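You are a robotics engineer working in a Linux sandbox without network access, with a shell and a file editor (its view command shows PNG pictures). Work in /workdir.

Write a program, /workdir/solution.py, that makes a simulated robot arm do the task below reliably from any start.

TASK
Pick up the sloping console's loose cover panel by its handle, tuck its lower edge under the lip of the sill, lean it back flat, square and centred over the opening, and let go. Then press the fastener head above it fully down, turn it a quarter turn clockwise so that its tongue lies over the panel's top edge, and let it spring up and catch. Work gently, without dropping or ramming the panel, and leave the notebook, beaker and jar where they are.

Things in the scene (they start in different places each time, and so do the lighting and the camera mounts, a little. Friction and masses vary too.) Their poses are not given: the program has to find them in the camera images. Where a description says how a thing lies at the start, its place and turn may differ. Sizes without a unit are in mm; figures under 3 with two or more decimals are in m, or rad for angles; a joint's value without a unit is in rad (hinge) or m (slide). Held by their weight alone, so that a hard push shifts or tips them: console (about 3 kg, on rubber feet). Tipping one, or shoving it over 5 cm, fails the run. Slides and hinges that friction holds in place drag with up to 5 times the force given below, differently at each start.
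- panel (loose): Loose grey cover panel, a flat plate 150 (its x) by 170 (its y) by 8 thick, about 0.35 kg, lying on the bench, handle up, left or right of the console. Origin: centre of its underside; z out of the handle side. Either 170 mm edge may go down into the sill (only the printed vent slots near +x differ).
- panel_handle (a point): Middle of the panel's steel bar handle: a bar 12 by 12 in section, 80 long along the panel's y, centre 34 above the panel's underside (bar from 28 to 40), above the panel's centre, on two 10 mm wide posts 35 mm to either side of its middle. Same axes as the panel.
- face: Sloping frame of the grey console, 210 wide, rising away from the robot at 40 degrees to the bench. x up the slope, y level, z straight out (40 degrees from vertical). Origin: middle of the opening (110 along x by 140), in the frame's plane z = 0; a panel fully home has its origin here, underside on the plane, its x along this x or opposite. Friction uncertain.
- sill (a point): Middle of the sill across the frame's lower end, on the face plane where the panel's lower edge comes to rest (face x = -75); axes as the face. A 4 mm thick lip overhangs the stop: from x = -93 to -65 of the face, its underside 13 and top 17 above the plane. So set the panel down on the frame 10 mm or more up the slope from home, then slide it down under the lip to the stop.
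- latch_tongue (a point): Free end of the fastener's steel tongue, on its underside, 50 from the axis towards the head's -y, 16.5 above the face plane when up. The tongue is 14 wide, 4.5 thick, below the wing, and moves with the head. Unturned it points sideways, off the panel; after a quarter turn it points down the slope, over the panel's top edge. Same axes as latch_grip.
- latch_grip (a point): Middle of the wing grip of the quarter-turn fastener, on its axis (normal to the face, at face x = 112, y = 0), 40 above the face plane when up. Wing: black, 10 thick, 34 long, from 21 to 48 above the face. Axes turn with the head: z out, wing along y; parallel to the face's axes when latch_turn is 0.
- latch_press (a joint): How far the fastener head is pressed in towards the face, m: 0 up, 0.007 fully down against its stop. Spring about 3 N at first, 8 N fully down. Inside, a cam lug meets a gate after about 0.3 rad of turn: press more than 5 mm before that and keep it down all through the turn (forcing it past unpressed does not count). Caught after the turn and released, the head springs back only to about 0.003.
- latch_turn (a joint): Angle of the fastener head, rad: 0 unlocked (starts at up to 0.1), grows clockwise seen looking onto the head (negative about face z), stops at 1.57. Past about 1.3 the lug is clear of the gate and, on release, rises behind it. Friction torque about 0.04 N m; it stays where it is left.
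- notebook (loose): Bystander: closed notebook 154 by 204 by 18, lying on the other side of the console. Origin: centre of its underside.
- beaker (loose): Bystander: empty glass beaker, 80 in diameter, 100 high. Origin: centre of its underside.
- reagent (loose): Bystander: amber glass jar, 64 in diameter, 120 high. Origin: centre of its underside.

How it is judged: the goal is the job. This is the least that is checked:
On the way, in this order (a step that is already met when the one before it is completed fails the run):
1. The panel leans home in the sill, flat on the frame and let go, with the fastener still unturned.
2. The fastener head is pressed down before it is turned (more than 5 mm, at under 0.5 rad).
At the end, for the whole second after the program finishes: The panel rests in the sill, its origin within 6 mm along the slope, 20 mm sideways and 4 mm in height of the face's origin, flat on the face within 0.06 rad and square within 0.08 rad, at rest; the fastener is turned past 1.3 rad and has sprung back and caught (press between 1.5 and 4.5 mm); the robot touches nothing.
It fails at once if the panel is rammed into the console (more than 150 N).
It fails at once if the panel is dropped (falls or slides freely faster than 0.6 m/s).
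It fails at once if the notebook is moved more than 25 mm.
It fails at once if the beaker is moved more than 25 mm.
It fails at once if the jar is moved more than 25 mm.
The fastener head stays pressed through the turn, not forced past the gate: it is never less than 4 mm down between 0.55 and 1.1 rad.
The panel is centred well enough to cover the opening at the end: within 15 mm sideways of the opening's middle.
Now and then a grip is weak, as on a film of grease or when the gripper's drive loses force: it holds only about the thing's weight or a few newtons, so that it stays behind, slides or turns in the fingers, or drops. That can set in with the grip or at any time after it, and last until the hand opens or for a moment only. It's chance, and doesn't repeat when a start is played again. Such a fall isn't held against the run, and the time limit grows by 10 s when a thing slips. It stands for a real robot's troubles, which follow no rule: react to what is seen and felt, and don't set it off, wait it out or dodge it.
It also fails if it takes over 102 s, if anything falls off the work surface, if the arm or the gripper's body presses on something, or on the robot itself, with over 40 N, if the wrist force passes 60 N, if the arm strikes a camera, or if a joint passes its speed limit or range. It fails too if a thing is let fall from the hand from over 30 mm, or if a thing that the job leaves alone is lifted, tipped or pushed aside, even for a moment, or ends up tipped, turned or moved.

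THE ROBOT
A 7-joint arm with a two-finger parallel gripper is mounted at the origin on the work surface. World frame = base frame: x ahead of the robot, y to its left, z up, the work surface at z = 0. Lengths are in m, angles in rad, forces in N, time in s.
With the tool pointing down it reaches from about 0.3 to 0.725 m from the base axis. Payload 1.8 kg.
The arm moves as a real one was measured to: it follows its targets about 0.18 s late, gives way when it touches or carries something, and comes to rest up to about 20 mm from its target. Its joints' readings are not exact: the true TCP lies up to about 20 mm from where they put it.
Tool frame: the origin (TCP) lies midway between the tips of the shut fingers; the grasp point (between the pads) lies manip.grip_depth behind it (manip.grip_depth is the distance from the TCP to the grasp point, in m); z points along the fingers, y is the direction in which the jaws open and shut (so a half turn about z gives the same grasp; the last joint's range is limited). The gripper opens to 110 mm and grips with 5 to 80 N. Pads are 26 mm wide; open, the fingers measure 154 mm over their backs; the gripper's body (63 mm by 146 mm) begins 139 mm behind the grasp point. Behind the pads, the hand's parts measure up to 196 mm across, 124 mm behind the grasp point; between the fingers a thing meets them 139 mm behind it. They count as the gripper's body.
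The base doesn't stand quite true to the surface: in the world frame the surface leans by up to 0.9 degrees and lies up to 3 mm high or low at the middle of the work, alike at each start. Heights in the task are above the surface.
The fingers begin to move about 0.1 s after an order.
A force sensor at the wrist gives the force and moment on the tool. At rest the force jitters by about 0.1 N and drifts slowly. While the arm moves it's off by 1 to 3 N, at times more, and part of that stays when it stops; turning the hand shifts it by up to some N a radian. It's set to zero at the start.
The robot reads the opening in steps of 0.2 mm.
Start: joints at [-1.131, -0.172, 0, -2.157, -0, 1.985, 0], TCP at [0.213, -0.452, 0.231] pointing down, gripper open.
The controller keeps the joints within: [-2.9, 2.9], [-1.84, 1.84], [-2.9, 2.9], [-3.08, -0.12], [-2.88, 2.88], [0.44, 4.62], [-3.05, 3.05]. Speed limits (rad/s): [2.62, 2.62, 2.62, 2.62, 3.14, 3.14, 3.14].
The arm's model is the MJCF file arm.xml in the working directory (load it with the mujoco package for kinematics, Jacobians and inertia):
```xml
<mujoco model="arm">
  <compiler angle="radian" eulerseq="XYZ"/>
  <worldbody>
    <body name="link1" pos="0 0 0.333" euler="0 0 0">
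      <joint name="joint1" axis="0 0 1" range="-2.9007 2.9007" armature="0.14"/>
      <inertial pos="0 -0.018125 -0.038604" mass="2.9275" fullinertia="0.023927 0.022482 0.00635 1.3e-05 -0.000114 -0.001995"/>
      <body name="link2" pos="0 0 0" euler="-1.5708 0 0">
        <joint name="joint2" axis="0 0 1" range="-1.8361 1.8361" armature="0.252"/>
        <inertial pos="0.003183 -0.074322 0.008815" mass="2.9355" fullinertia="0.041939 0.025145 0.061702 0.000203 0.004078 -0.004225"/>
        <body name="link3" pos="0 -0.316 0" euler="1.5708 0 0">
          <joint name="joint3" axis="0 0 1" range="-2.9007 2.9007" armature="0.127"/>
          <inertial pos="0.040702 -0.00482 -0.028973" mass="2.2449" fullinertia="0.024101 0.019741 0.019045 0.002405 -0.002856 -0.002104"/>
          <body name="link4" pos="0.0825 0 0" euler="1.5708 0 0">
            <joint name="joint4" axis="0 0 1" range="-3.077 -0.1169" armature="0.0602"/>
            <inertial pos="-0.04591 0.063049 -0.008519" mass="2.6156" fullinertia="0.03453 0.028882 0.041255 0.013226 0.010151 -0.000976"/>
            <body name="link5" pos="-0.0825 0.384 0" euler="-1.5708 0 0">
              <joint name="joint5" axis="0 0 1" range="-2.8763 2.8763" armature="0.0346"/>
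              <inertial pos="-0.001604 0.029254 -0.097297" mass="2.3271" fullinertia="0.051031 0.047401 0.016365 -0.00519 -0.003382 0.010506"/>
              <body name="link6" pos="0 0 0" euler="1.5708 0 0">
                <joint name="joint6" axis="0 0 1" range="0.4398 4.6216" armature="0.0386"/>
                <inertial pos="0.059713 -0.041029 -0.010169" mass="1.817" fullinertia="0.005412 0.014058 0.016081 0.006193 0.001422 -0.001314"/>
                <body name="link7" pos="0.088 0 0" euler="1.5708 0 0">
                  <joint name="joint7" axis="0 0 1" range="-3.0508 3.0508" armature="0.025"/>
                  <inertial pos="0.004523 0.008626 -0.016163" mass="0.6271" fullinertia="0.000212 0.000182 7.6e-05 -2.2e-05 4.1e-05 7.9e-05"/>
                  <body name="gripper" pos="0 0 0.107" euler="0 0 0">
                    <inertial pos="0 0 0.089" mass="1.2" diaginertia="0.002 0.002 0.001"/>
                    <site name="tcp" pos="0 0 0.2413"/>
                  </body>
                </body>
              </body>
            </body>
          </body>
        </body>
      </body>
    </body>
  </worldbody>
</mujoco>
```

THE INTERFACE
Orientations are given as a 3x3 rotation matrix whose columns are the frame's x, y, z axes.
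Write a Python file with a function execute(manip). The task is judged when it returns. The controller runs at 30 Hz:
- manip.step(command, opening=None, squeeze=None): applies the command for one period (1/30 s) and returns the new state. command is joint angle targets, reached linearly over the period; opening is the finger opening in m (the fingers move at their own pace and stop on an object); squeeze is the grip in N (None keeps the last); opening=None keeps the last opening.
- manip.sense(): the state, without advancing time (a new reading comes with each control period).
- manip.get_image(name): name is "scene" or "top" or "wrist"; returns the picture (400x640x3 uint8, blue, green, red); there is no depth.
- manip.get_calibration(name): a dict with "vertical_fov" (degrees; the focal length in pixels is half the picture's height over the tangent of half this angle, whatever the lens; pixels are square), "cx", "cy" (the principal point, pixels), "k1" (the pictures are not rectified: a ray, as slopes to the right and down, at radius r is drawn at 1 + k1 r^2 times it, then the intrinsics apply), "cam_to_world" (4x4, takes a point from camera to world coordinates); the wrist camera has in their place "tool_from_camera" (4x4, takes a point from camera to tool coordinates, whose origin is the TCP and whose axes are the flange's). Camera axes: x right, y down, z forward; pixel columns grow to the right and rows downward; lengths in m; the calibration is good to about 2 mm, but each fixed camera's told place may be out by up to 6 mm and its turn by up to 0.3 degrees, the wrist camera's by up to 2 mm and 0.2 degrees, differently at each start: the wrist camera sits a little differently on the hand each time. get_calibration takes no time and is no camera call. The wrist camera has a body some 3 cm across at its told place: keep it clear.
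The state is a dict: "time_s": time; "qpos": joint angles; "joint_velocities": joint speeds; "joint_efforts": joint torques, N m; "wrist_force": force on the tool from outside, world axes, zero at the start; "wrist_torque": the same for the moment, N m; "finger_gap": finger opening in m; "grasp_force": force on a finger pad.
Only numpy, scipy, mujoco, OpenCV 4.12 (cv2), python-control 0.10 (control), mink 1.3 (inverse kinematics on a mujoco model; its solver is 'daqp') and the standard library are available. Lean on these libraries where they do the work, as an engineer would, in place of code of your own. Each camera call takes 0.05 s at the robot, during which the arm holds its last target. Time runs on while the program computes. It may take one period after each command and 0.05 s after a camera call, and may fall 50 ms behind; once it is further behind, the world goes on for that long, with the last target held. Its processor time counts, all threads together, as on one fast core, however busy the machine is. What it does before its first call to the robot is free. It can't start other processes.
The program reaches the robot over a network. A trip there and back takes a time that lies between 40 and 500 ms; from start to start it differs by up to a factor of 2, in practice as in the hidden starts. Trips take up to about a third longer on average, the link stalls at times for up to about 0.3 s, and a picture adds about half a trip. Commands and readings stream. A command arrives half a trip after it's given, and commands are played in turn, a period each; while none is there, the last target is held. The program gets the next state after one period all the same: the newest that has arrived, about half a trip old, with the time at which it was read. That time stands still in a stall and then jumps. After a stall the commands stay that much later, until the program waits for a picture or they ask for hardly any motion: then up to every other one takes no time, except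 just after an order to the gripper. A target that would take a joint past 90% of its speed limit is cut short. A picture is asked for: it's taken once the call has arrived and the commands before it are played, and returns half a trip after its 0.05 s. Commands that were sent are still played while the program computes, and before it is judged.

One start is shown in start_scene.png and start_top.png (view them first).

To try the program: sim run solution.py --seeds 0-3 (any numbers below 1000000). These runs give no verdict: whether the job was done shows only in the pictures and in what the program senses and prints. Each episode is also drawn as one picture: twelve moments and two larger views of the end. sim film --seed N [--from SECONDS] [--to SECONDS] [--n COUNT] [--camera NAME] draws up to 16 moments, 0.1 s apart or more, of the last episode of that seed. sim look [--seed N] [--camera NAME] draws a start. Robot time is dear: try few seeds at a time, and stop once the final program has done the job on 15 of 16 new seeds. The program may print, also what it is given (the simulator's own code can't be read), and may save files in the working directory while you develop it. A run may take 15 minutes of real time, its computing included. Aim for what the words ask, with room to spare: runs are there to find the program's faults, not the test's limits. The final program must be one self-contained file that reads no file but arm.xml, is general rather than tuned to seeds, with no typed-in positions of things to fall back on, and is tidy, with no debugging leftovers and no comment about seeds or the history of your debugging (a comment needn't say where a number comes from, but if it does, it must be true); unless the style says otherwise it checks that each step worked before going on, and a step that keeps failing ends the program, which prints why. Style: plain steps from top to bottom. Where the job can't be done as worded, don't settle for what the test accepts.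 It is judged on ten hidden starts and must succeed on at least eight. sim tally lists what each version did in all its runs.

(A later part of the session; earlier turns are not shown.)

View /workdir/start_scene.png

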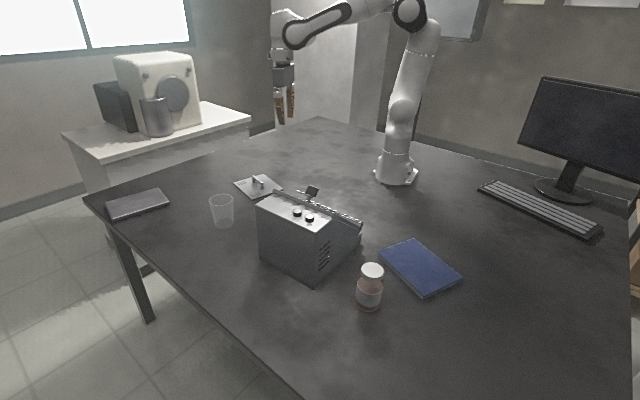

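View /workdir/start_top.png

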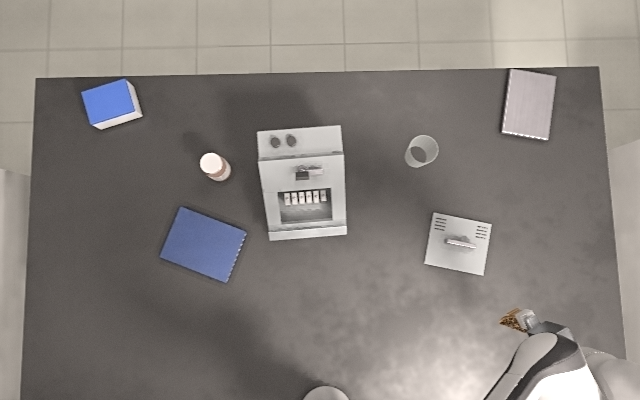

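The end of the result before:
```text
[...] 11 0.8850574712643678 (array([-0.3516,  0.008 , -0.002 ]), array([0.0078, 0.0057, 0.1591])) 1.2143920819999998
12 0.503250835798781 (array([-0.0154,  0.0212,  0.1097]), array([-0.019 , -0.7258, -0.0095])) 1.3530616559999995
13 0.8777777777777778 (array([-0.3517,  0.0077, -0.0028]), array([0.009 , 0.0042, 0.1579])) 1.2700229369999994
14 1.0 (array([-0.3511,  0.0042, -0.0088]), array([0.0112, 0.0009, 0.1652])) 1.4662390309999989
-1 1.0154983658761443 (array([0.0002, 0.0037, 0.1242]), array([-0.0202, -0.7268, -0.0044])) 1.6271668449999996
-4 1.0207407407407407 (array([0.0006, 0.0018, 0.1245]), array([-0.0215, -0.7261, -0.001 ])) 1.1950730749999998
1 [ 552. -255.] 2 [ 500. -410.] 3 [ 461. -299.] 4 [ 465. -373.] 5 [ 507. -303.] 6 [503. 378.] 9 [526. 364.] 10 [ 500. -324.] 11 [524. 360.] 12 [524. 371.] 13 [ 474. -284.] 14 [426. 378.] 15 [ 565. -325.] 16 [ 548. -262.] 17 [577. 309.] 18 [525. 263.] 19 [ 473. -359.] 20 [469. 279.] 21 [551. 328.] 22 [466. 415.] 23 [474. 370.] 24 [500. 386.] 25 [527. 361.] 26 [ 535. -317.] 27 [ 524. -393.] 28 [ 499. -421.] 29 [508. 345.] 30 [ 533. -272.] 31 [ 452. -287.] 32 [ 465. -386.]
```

```bash
cd /workdir; sim run solution.py --seeds 100-107
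```

```text
seed 100: ran (51.44 s, 2.86 s of it while the program computed)
  peaks (forces smoothed over 0.04 s; joint_speed as a share of its limit): {'wrist_N': 18.25, 'joint_speed': 0.5}
  printed:
     16.0 s  holding the panel
     35.4 s  the panel is home: -0.4 mm up the slope, 1.6 mm sideways, turned 0.002 rad
     45.0 s  the head is turned and has risen 4.4 mm
     49.7 s  the fastener stands at 1.59 rad
     50.0 s  the panel is home: -0.3 mm up the slope, 1.8 mm sideways, turned -0.002 rad
     50.0 s  done
seed 101: ran (51.15 s, 2.44 s of it while the program computed)
  peaks (forces smoothed over 0.04 s; joint_speed as a share of its limit): {'wrist_N': 15.0, 'joint_speed': 0.5}
  printed:
     15.4 s  holding the panel
     35.1 s  the panel is home: -1.0 mm up the slope, -0.9 mm sideways, turned 0.001 rad
     44.8 s  the head is turned and has risen 4.4 mm
     49.5 s  the fastener stands at 1.56 rad
     49.7 s  the panel is home: -0.9 mm up the slope, -0.9 mm sideways, turned 0.001 rad
     49.7 s  done
seed 102: ran (50.18 s, 2.38 s of it while the program computed)
  peaks (forces smoothed over 0.04 s; joint_speed as a share of its limit): {'wrist_N': 18.16, 'joint_speed': 0.49}
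  printed:
     15.6 s  holding the panel
     35.4 s  the panel is home: 0.5 mm up the slope, 0.8 mm sideways, turned 0.005 rad
     43.9 s  the head is turned and has risen 4.4 mm
     48.6 s  the fastener stands at 1.57 rad
     48.7 s  the panel is home: -0.7 mm up the slope, 1.2 mm sideways, turned 0.001 rad
     48.7 s  done
seed 103: ran (51.19 s, 2.33 s of it while the program computed)
  peaks (forces smoothed over 0.04 s; joint_speed as a share of its limit): {'wrist_N': 18.16, 'joint_speed': 0.5}
  printed:
     15.2 s  holding the panel
     35.3 s  the panel is home: -0.5 mm up the slope, 0.4 mm sideways, turned 0.001 rad
     44.8 s  the head is turned and has risen 4.8 mm
     49.5 s  the fastener stands at 1.56 rad
     49.8 s  the panel is home: -0.6 mm up the slope, 0.3 mm sideways, turned 0.002 rad
     49.8 s  done
seed 104: ran (50.37 s, 2.41 s of it while the program computed)
  peaks (forces smoothed over 0.04 s; joint_speed as a share of its limit): {'wrist_N': 17.29, 'joint_speed': 0.5}
  printed:
     15.3 s  holding the panel
     33.9 s  the panel is home: -0.2 mm up the slope, 0.6 mm sideways, turned -0.001 rad
     44.1 s  the head is turned and has risen 4.7 mm
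     48.7 s  the fastener stands at 1.56 rad
     49.0 s  the panel is home: -1.0 mm up the slope, 0.4 mm sideways, turned -0.000 rad
     49.0 s  done
seed 105: ran (53.2 s, 2.39 s of it while the program computed)
  peaks (forces smoothed over 0.04 s; joint_speed as a share of its limit): {'wrist_N': 16.91, 'joint_speed': 0.49}
  printed:
     16.5 s  holding the panel
     38.4 s  the panel is home: 0.1 mm up the slope, 5.0 mm sideways, turned 0.002 rad
     47.0 s  the head is turned and has risen 4.4 mm
     51.5 s  the fastener stands at 1.58 rad
     51.8 s  the panel is home: -0.2 mm up the slope, 4.9 mm sideways, turned -0.003 rad
     51.8 s  done
seed 106: ran (51.54 s, 2.42 s of it while the program computed)
  peaks (forces smoothed over 0.04 s; joint_speed as a share of its limit): {'wrist_N': 20.61, 'joint_speed': 0.5}
  printed:
     15.3 s  holding the panel
     35.5 s  the panel is home: -0.5 mm up the slope, 0.0 mm sideways, turned -0.004 rad
     45.0 s  the head is turned and has risen 4.1 mm
     49.8 s  the fastener stands at 1.58 rad
     50.0 s  the panel is home: -0.7 mm up the slope, -0.2 mm sideways, turned -0.001 rad
     50.0 s  done
seed 107: ran (51.44 s, 2.87 s of it while the program computed)
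  peaks (forces smoothed over 0.04 s; joint_speed as a share of its limit): {'wrist_N': 23.36, 'joint_speed': 0.5}
  printed:
     15.6 s  holding the panel
     35.4 s  the panel is home: -0.4 mm up the slope, -0.4 mm sideways, turned -0.001 rad
     45.1 s  the head is turned and has risen 4.1 mm
     49.8 s  the fastener stands at 1.56 rad
     50.0 s  the panel is home: -0.3 mm up the slope, -0.5 mm sideways, turned -0.002 rad
     50.0 s  done
seed 100 drawn, picture: /workdir/pics/film_27_100.png
seed 101 drawn, picture: /workdir/pics/film_27_101.png
seed 102 drawn, picture: /workdir/pics/film_27_102.png
seed 103 drawn, picture: /workdir/pics/film_27_103.png
seed 104 drawn, picture: /workdir/pics/film_27_104.png
seed 105 drawn, picture: /workdir/pics/film_27_105.png
seed 106 drawn, picture: /workdir/pics/film_27_106.png
seed 107 drawn, picture: /workdir/pics/film_27_107.png
8 run
```

```bash
cd /workdir; sim run solution.py --seeds 108-115 | grep -v drawn; sim tally; python3 -c "
import cv2,numpy as np,glob
I=[cv2.imread(glob.glob(f'pics/film_*_{s}.png')[0])[675:] for s in range(100,116)]
I=[np.hstack([i[60:400,130:500],i[80:420,720:1090]]) for i in I]
cv2.imwrite('m.png',np.vstack([np.hstack(I[i:i+3]+[I[0]*0]*(3-len(I[i:i+3]))) for i in range(0,16,3)]))"
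```

View /workdir/m.png

```text
seed 108: ran (51.6 s, 2.68 s of it while the program computed)
  peaks (forces smoothed over 0.04 s; joint_speed as a share of its limit): {'wrist_N': 23.62, 'joint_speed': 0.49}
  printed:
     16.6 s  holding the panel
     36.4 s  the panel is home: -0.0 mm up the slope, 2.5 mm sideways, turned 0.005 rad
     45.1 s  the head is turned and has risen 4.3 mm
     49.9 s  the fastener stands at 1.58 rad
     50.2 s  the panel is home: -0.4 mm up the slope, 2.7 mm sideways, turned 0.000 rad
     50.2 s  done
seed 109: ran (54.37 s, 2.57 s of it while the program computed)
  peaks (forces smoothed over 0.04 s; joint_speed as a share of its limit): {'wrist_N': 21.04, 'joint_speed': 0.49}
  printed:
     16.8 s  holding the panel
     37.6 s  the panel is home: -0.5 mm up the slope, 1.5 mm sideways, turned -0.004 rad
     47.7 s  the head is turned and has risen 4.4 mm
     52.6 s  the fastener stands at 1.57 rad
     52.8 s  the panel is home: -0.2 mm up the slope, 1.3 mm sideways, turned -0.001 rad
     52.8 s  done
seed 110: ran (53.42 s, 2.29 s of it while the program computed)
  peaks (forces smoothed over 0.04 s; joint_speed as a share of its limit): {'wrist_N': 20.18, 'joint_speed': 0.5}
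  printed:
     15.6 s  holding the panel
     36.8 s  the panel is home: 0.5 mm up the slope, -2.8 mm sideways, turned -0.003 rad
     46.6 s  the head is turned and has risen 4.4 mm
     51.6 s  the fastener stands at 1.58 rad
     51.9 s  the panel is home: -0.1 mm up the slope, -3.0 mm sideways, turned 0.001 rad
     51.9 s  done
seed 111: ran (50.43 s, 2.6 s of it while the program computed)
  peaks (forces smoothed over 0.04 s; joint_speed as a share of its limit): {'wrist_N': 25.74, 'joint_speed': 0.5}
  printed:
     15.6 s  holding the panel
     34.9 s  the panel is home: -0.9 mm up the slope, -1.1 mm sideways, turned 0.002 rad
     44.2 s  the head is turned and has risen 4.1 mm
     48.8 s  the fastener stands at 1.56 rad
     49.0 s  the panel is home: -0.8 mm up the slope, -1.0 mm sideways, turned 0.000 rad
     49.0 s  done
seed 112: ran (53.45 s, 2.02 s of it while the program computed)
  peaks (forces smoothed over 0.04 s; joint_speed as a share of its limit): {'wrist_N': 17.99, 'joint_speed': 0.49}
  printed:
     16.9 s  holding the panel
     37.7 s  the panel is home: 0.1 mm up the slope, 0.5 mm sideways, turned 0.007 rad
     47.1 s  the head is turned and has risen 4.3 mm
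     51.8 s  the fastener stands at 1.56 rad
     52.0 s  the panel is home: -0.5 mm up the slope, 0.7 mm sideways, turned -0.005 rad
     52.0 s  done
seed 113: ran (49.95 s, 2.1 s of it while the program computed)
  peaks (forces smoothed over 0.04 s; joint_speed as a share of its limit): {'wrist_N': 30.94, 'joint_speed': 0.49}
  printed:
     14.6 s  holding the panel
     34.2 s  the panel is home: -0.6 mm up the slope, 0.6 mm sideways, turned 0.000 rad
     43.7 s  the head is turned and has risen 3.8 mm
     48.3 s  the fastener stands at 1.56 rad
     48.5 s  the panel is home: -0.5 mm up the slope, 0.4 mm sideways, turned -0.002 rad
     48.5 s  done
seed 114: ran (49.91 s, 2.13 s of it while the program computed)
  peaks (forces smoothed over 0.04 s; joint_speed as a share of its limit): {'wrist_N': 22.41, 'joint_speed': 0.49}
  printed:
     14.7 s  holding the panel
     35.2 s  the panel is home: 0.2 mm up the slope, -3.3 mm sideways, turned -0.007 rad
     43.6 s  the head is turned and has risen 3.5 mm
     48.3 s  the fastener stands at 1.57 rad
     48.5 s  the panel is home: -0.3 mm up the slope, -3.5 mm sideways, turned 0.000 rad
     48.5 s  done
seed 115: ran (54.06 s, 2.02 s of it while the program computed)
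  peaks (forces smoothed over 0.04 s; joint_speed as a share of its limit): {'wrist_N': 24.13, 'joint_speed': 0.5}
  printed:
     16.4 s  holding the panel
     38.6 s  the panel is home: -1.0 mm up the slope, 1.2 mm sideways, turned 0.002 rad
     47.5 s  the head is turned and has risen 3.7 mm
     52.4 s  the fastener stands at 1.56 rad
     52.6 s  the panel is home: -0.5 mm up the slope, 1.3 mm sideways, turned 0.001 rad
     52.6 s  done
8 run
versions 1-1: 1 runs
version 2, p1.py: 1 runs, on seeds 0; peak wrist force 3 N, highest fall 0 mm, largest shift of a thing to be left alone 0 mm
version 3, dev.py: 2 runs, on seeds 0-1; peak wrist force 28 N, highest fall 0 mm, largest shift of a thing to be left alone 0 mm
version 4, dev.py: 4 runs, on seeds 2-5; peak wrist force 24 N, highest fall 0 mm, largest shift of a thing to be left alone 0 mm
version 5, fA.py: 1 runs, on seeds 5; peak wrist force 18 N, highest fall 5 mm, largest shift of a thing to be left alone 0 mm
version 6, fB.py: 1 runs, on seeds 6; peak wrist force 19 N, highest fall 17 mm, largest shift of a thing to be left alone 0 mm
version 7, fC.py: 1 runs, on seeds 7; peak wrist force 21 N, highest fall 32 mm, largest shift of a thing to be left alone 0 mm
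version 8, fD.py: 1 runs, on seeds 8; peak wrist force 11 N, highest fall 0 mm, largest shift of a thing to be left alone 0 mm
version 9, dev.py: 4 runs, on seeds 9-12; peak wrist force 31 N, highest fall 0 mm, largest shift of a thing to be left alone 0 mm
version 10, fE.py: 1 runs, on seeds 13; peak wrist force 22 N, highest fall 0 mm, largest shift of a thing to be left alone 0 mm
version 11, fB3.py: 1 runs, on seeds 14; peak wrist force 5 N, highest fall 14 mm, largest shift of a thing to be left alone 0 mm
version 12, fF.py: 1 runs, on seeds 15; peak wrist force 14 N, highest fall 0 mm, largest shift of a thing to be left alone 0 mm
version 13, solution.py as it stands: 16 runs, on seeds 100-115; peak wrist force 31 N, highest fall 0 mm, largest shift of a thing to be left alone 0 mm
```

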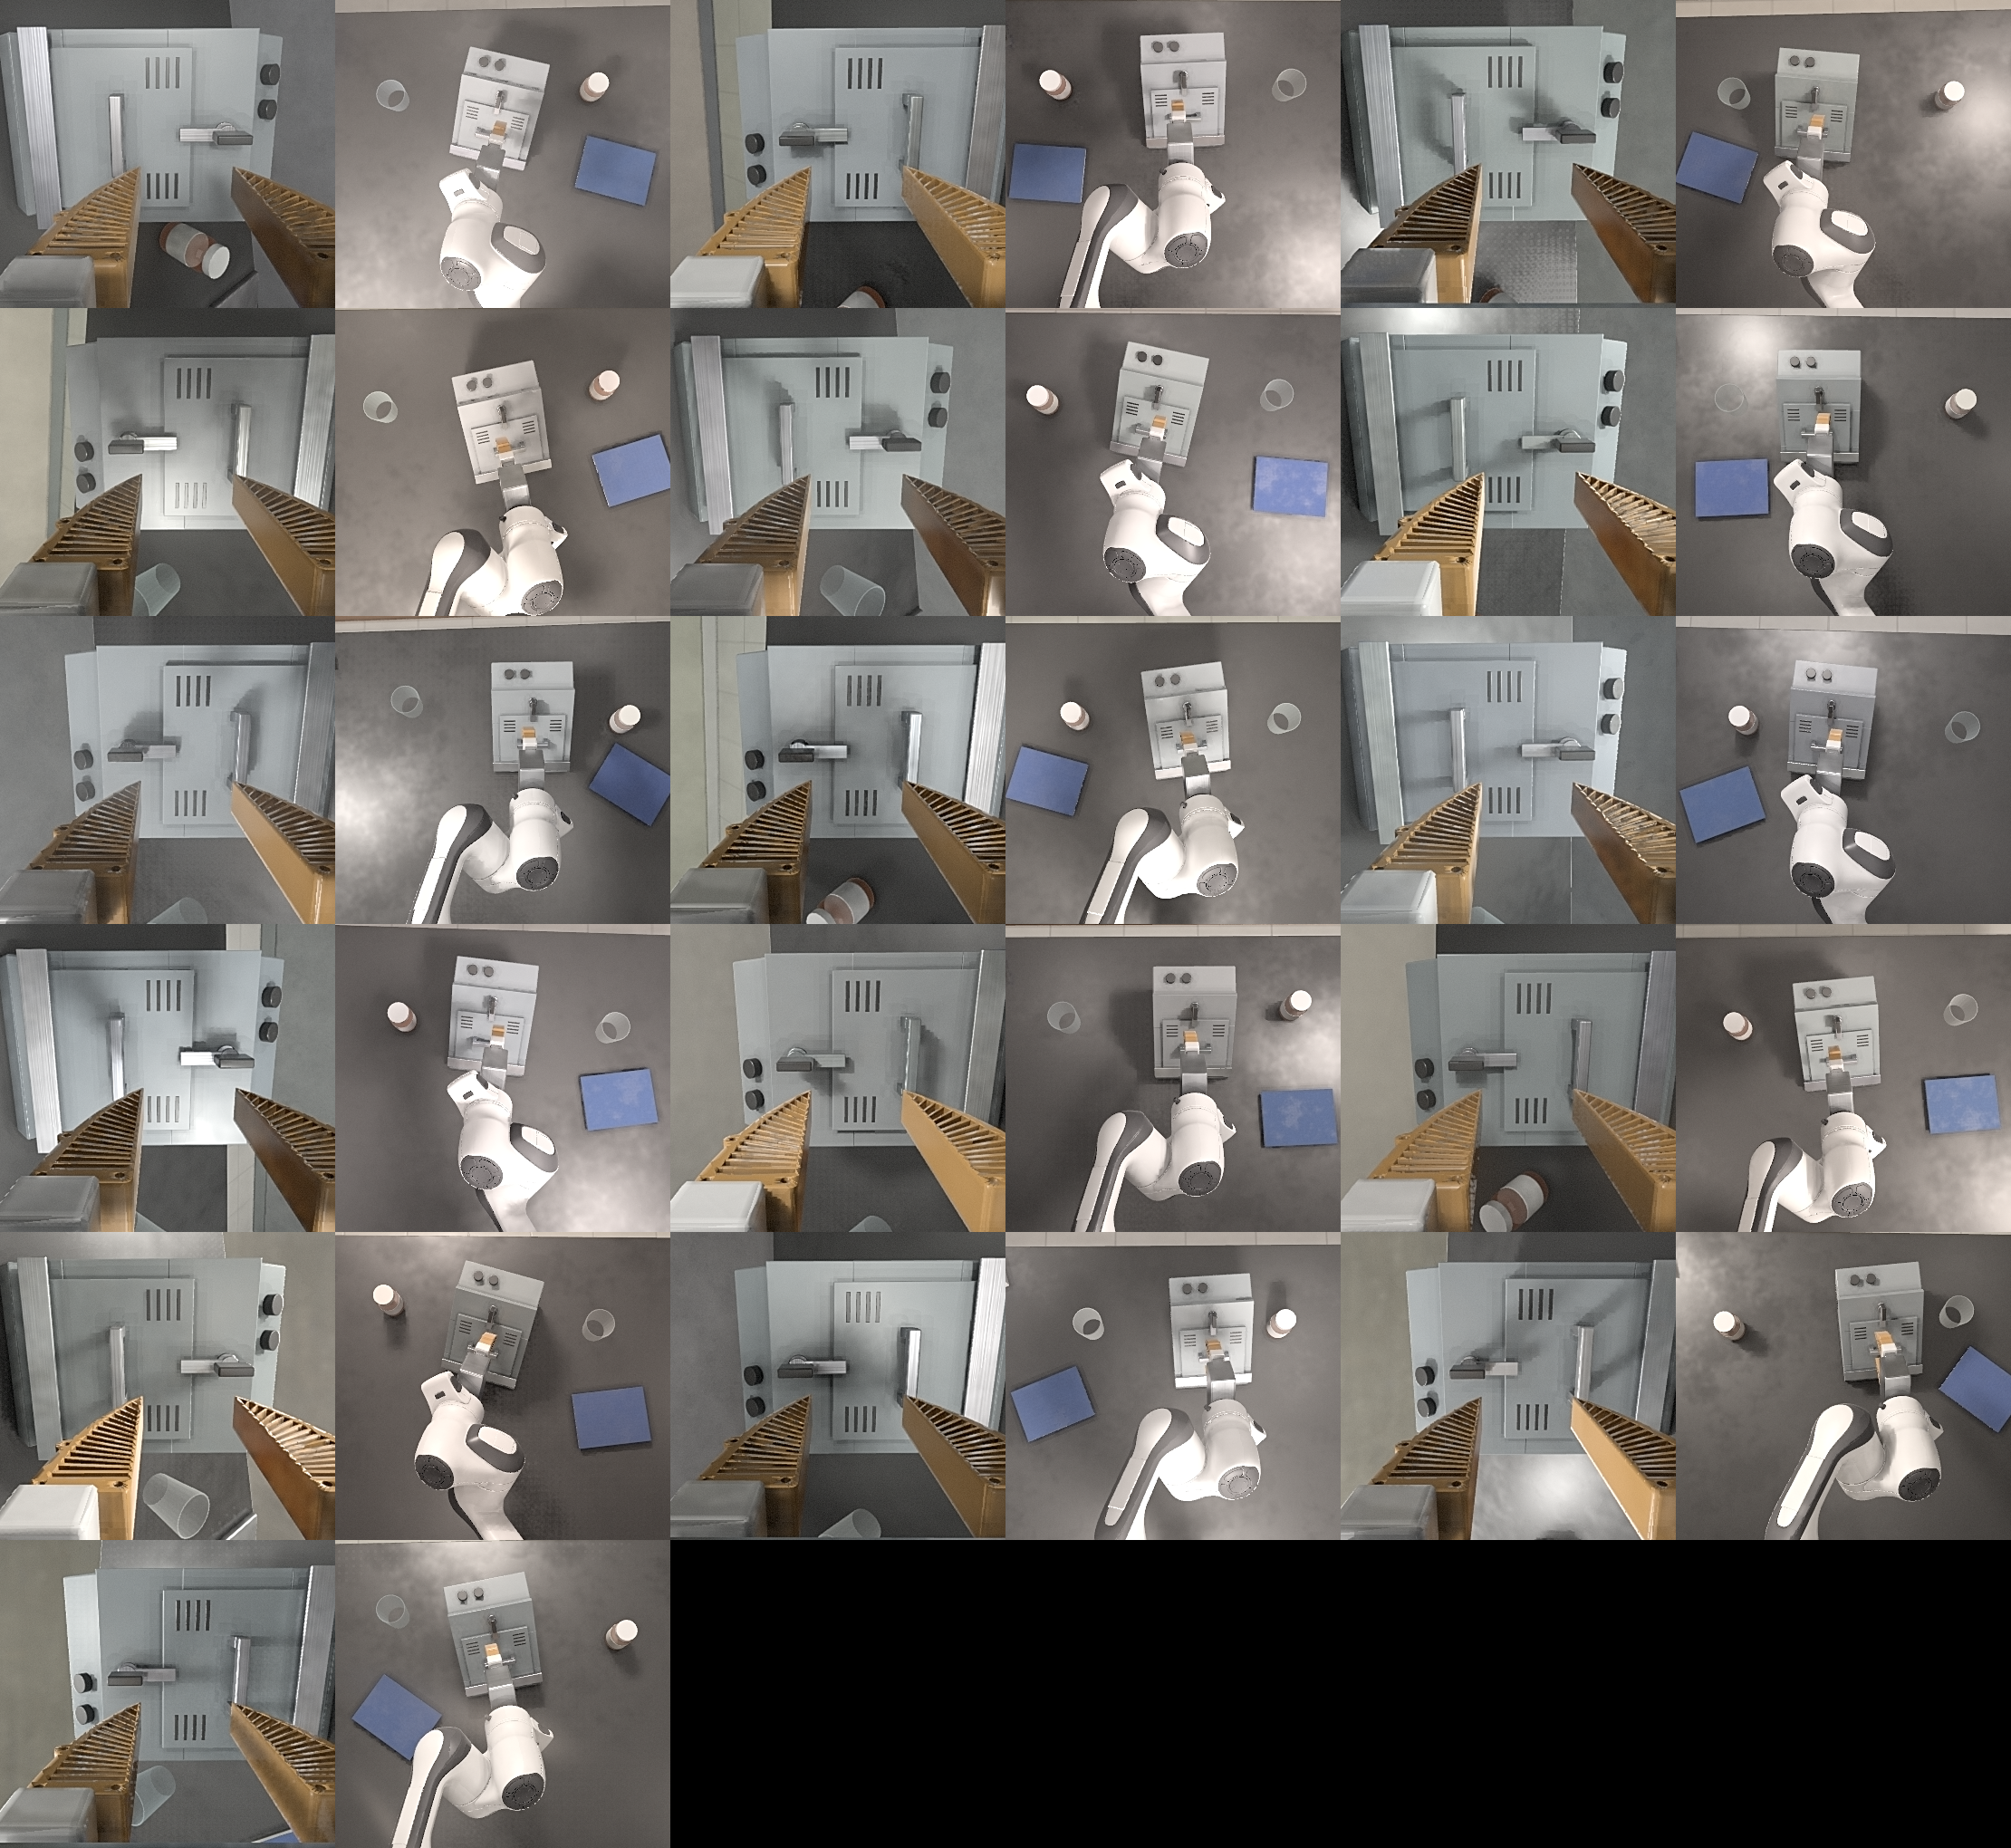

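```bash
cd /workdir; mkdir -p dev; for f in *.py *.txt *.sh m.png z.png pl.png d; do [ "$f" != solution.py ] && mv "$f" dev/; done; rm -rf __pycache__; ls; sim tally | tail -1
```

```text
arm.xml
dev
pics
solution.py
start_scene.png
start_top.png
version 13, solution.py as it stands: 16 runs, on seeds 100-115; peak wrist force 31 N, highest fall 0 mm, largest shift of a thing to be left alone 0 mm
```

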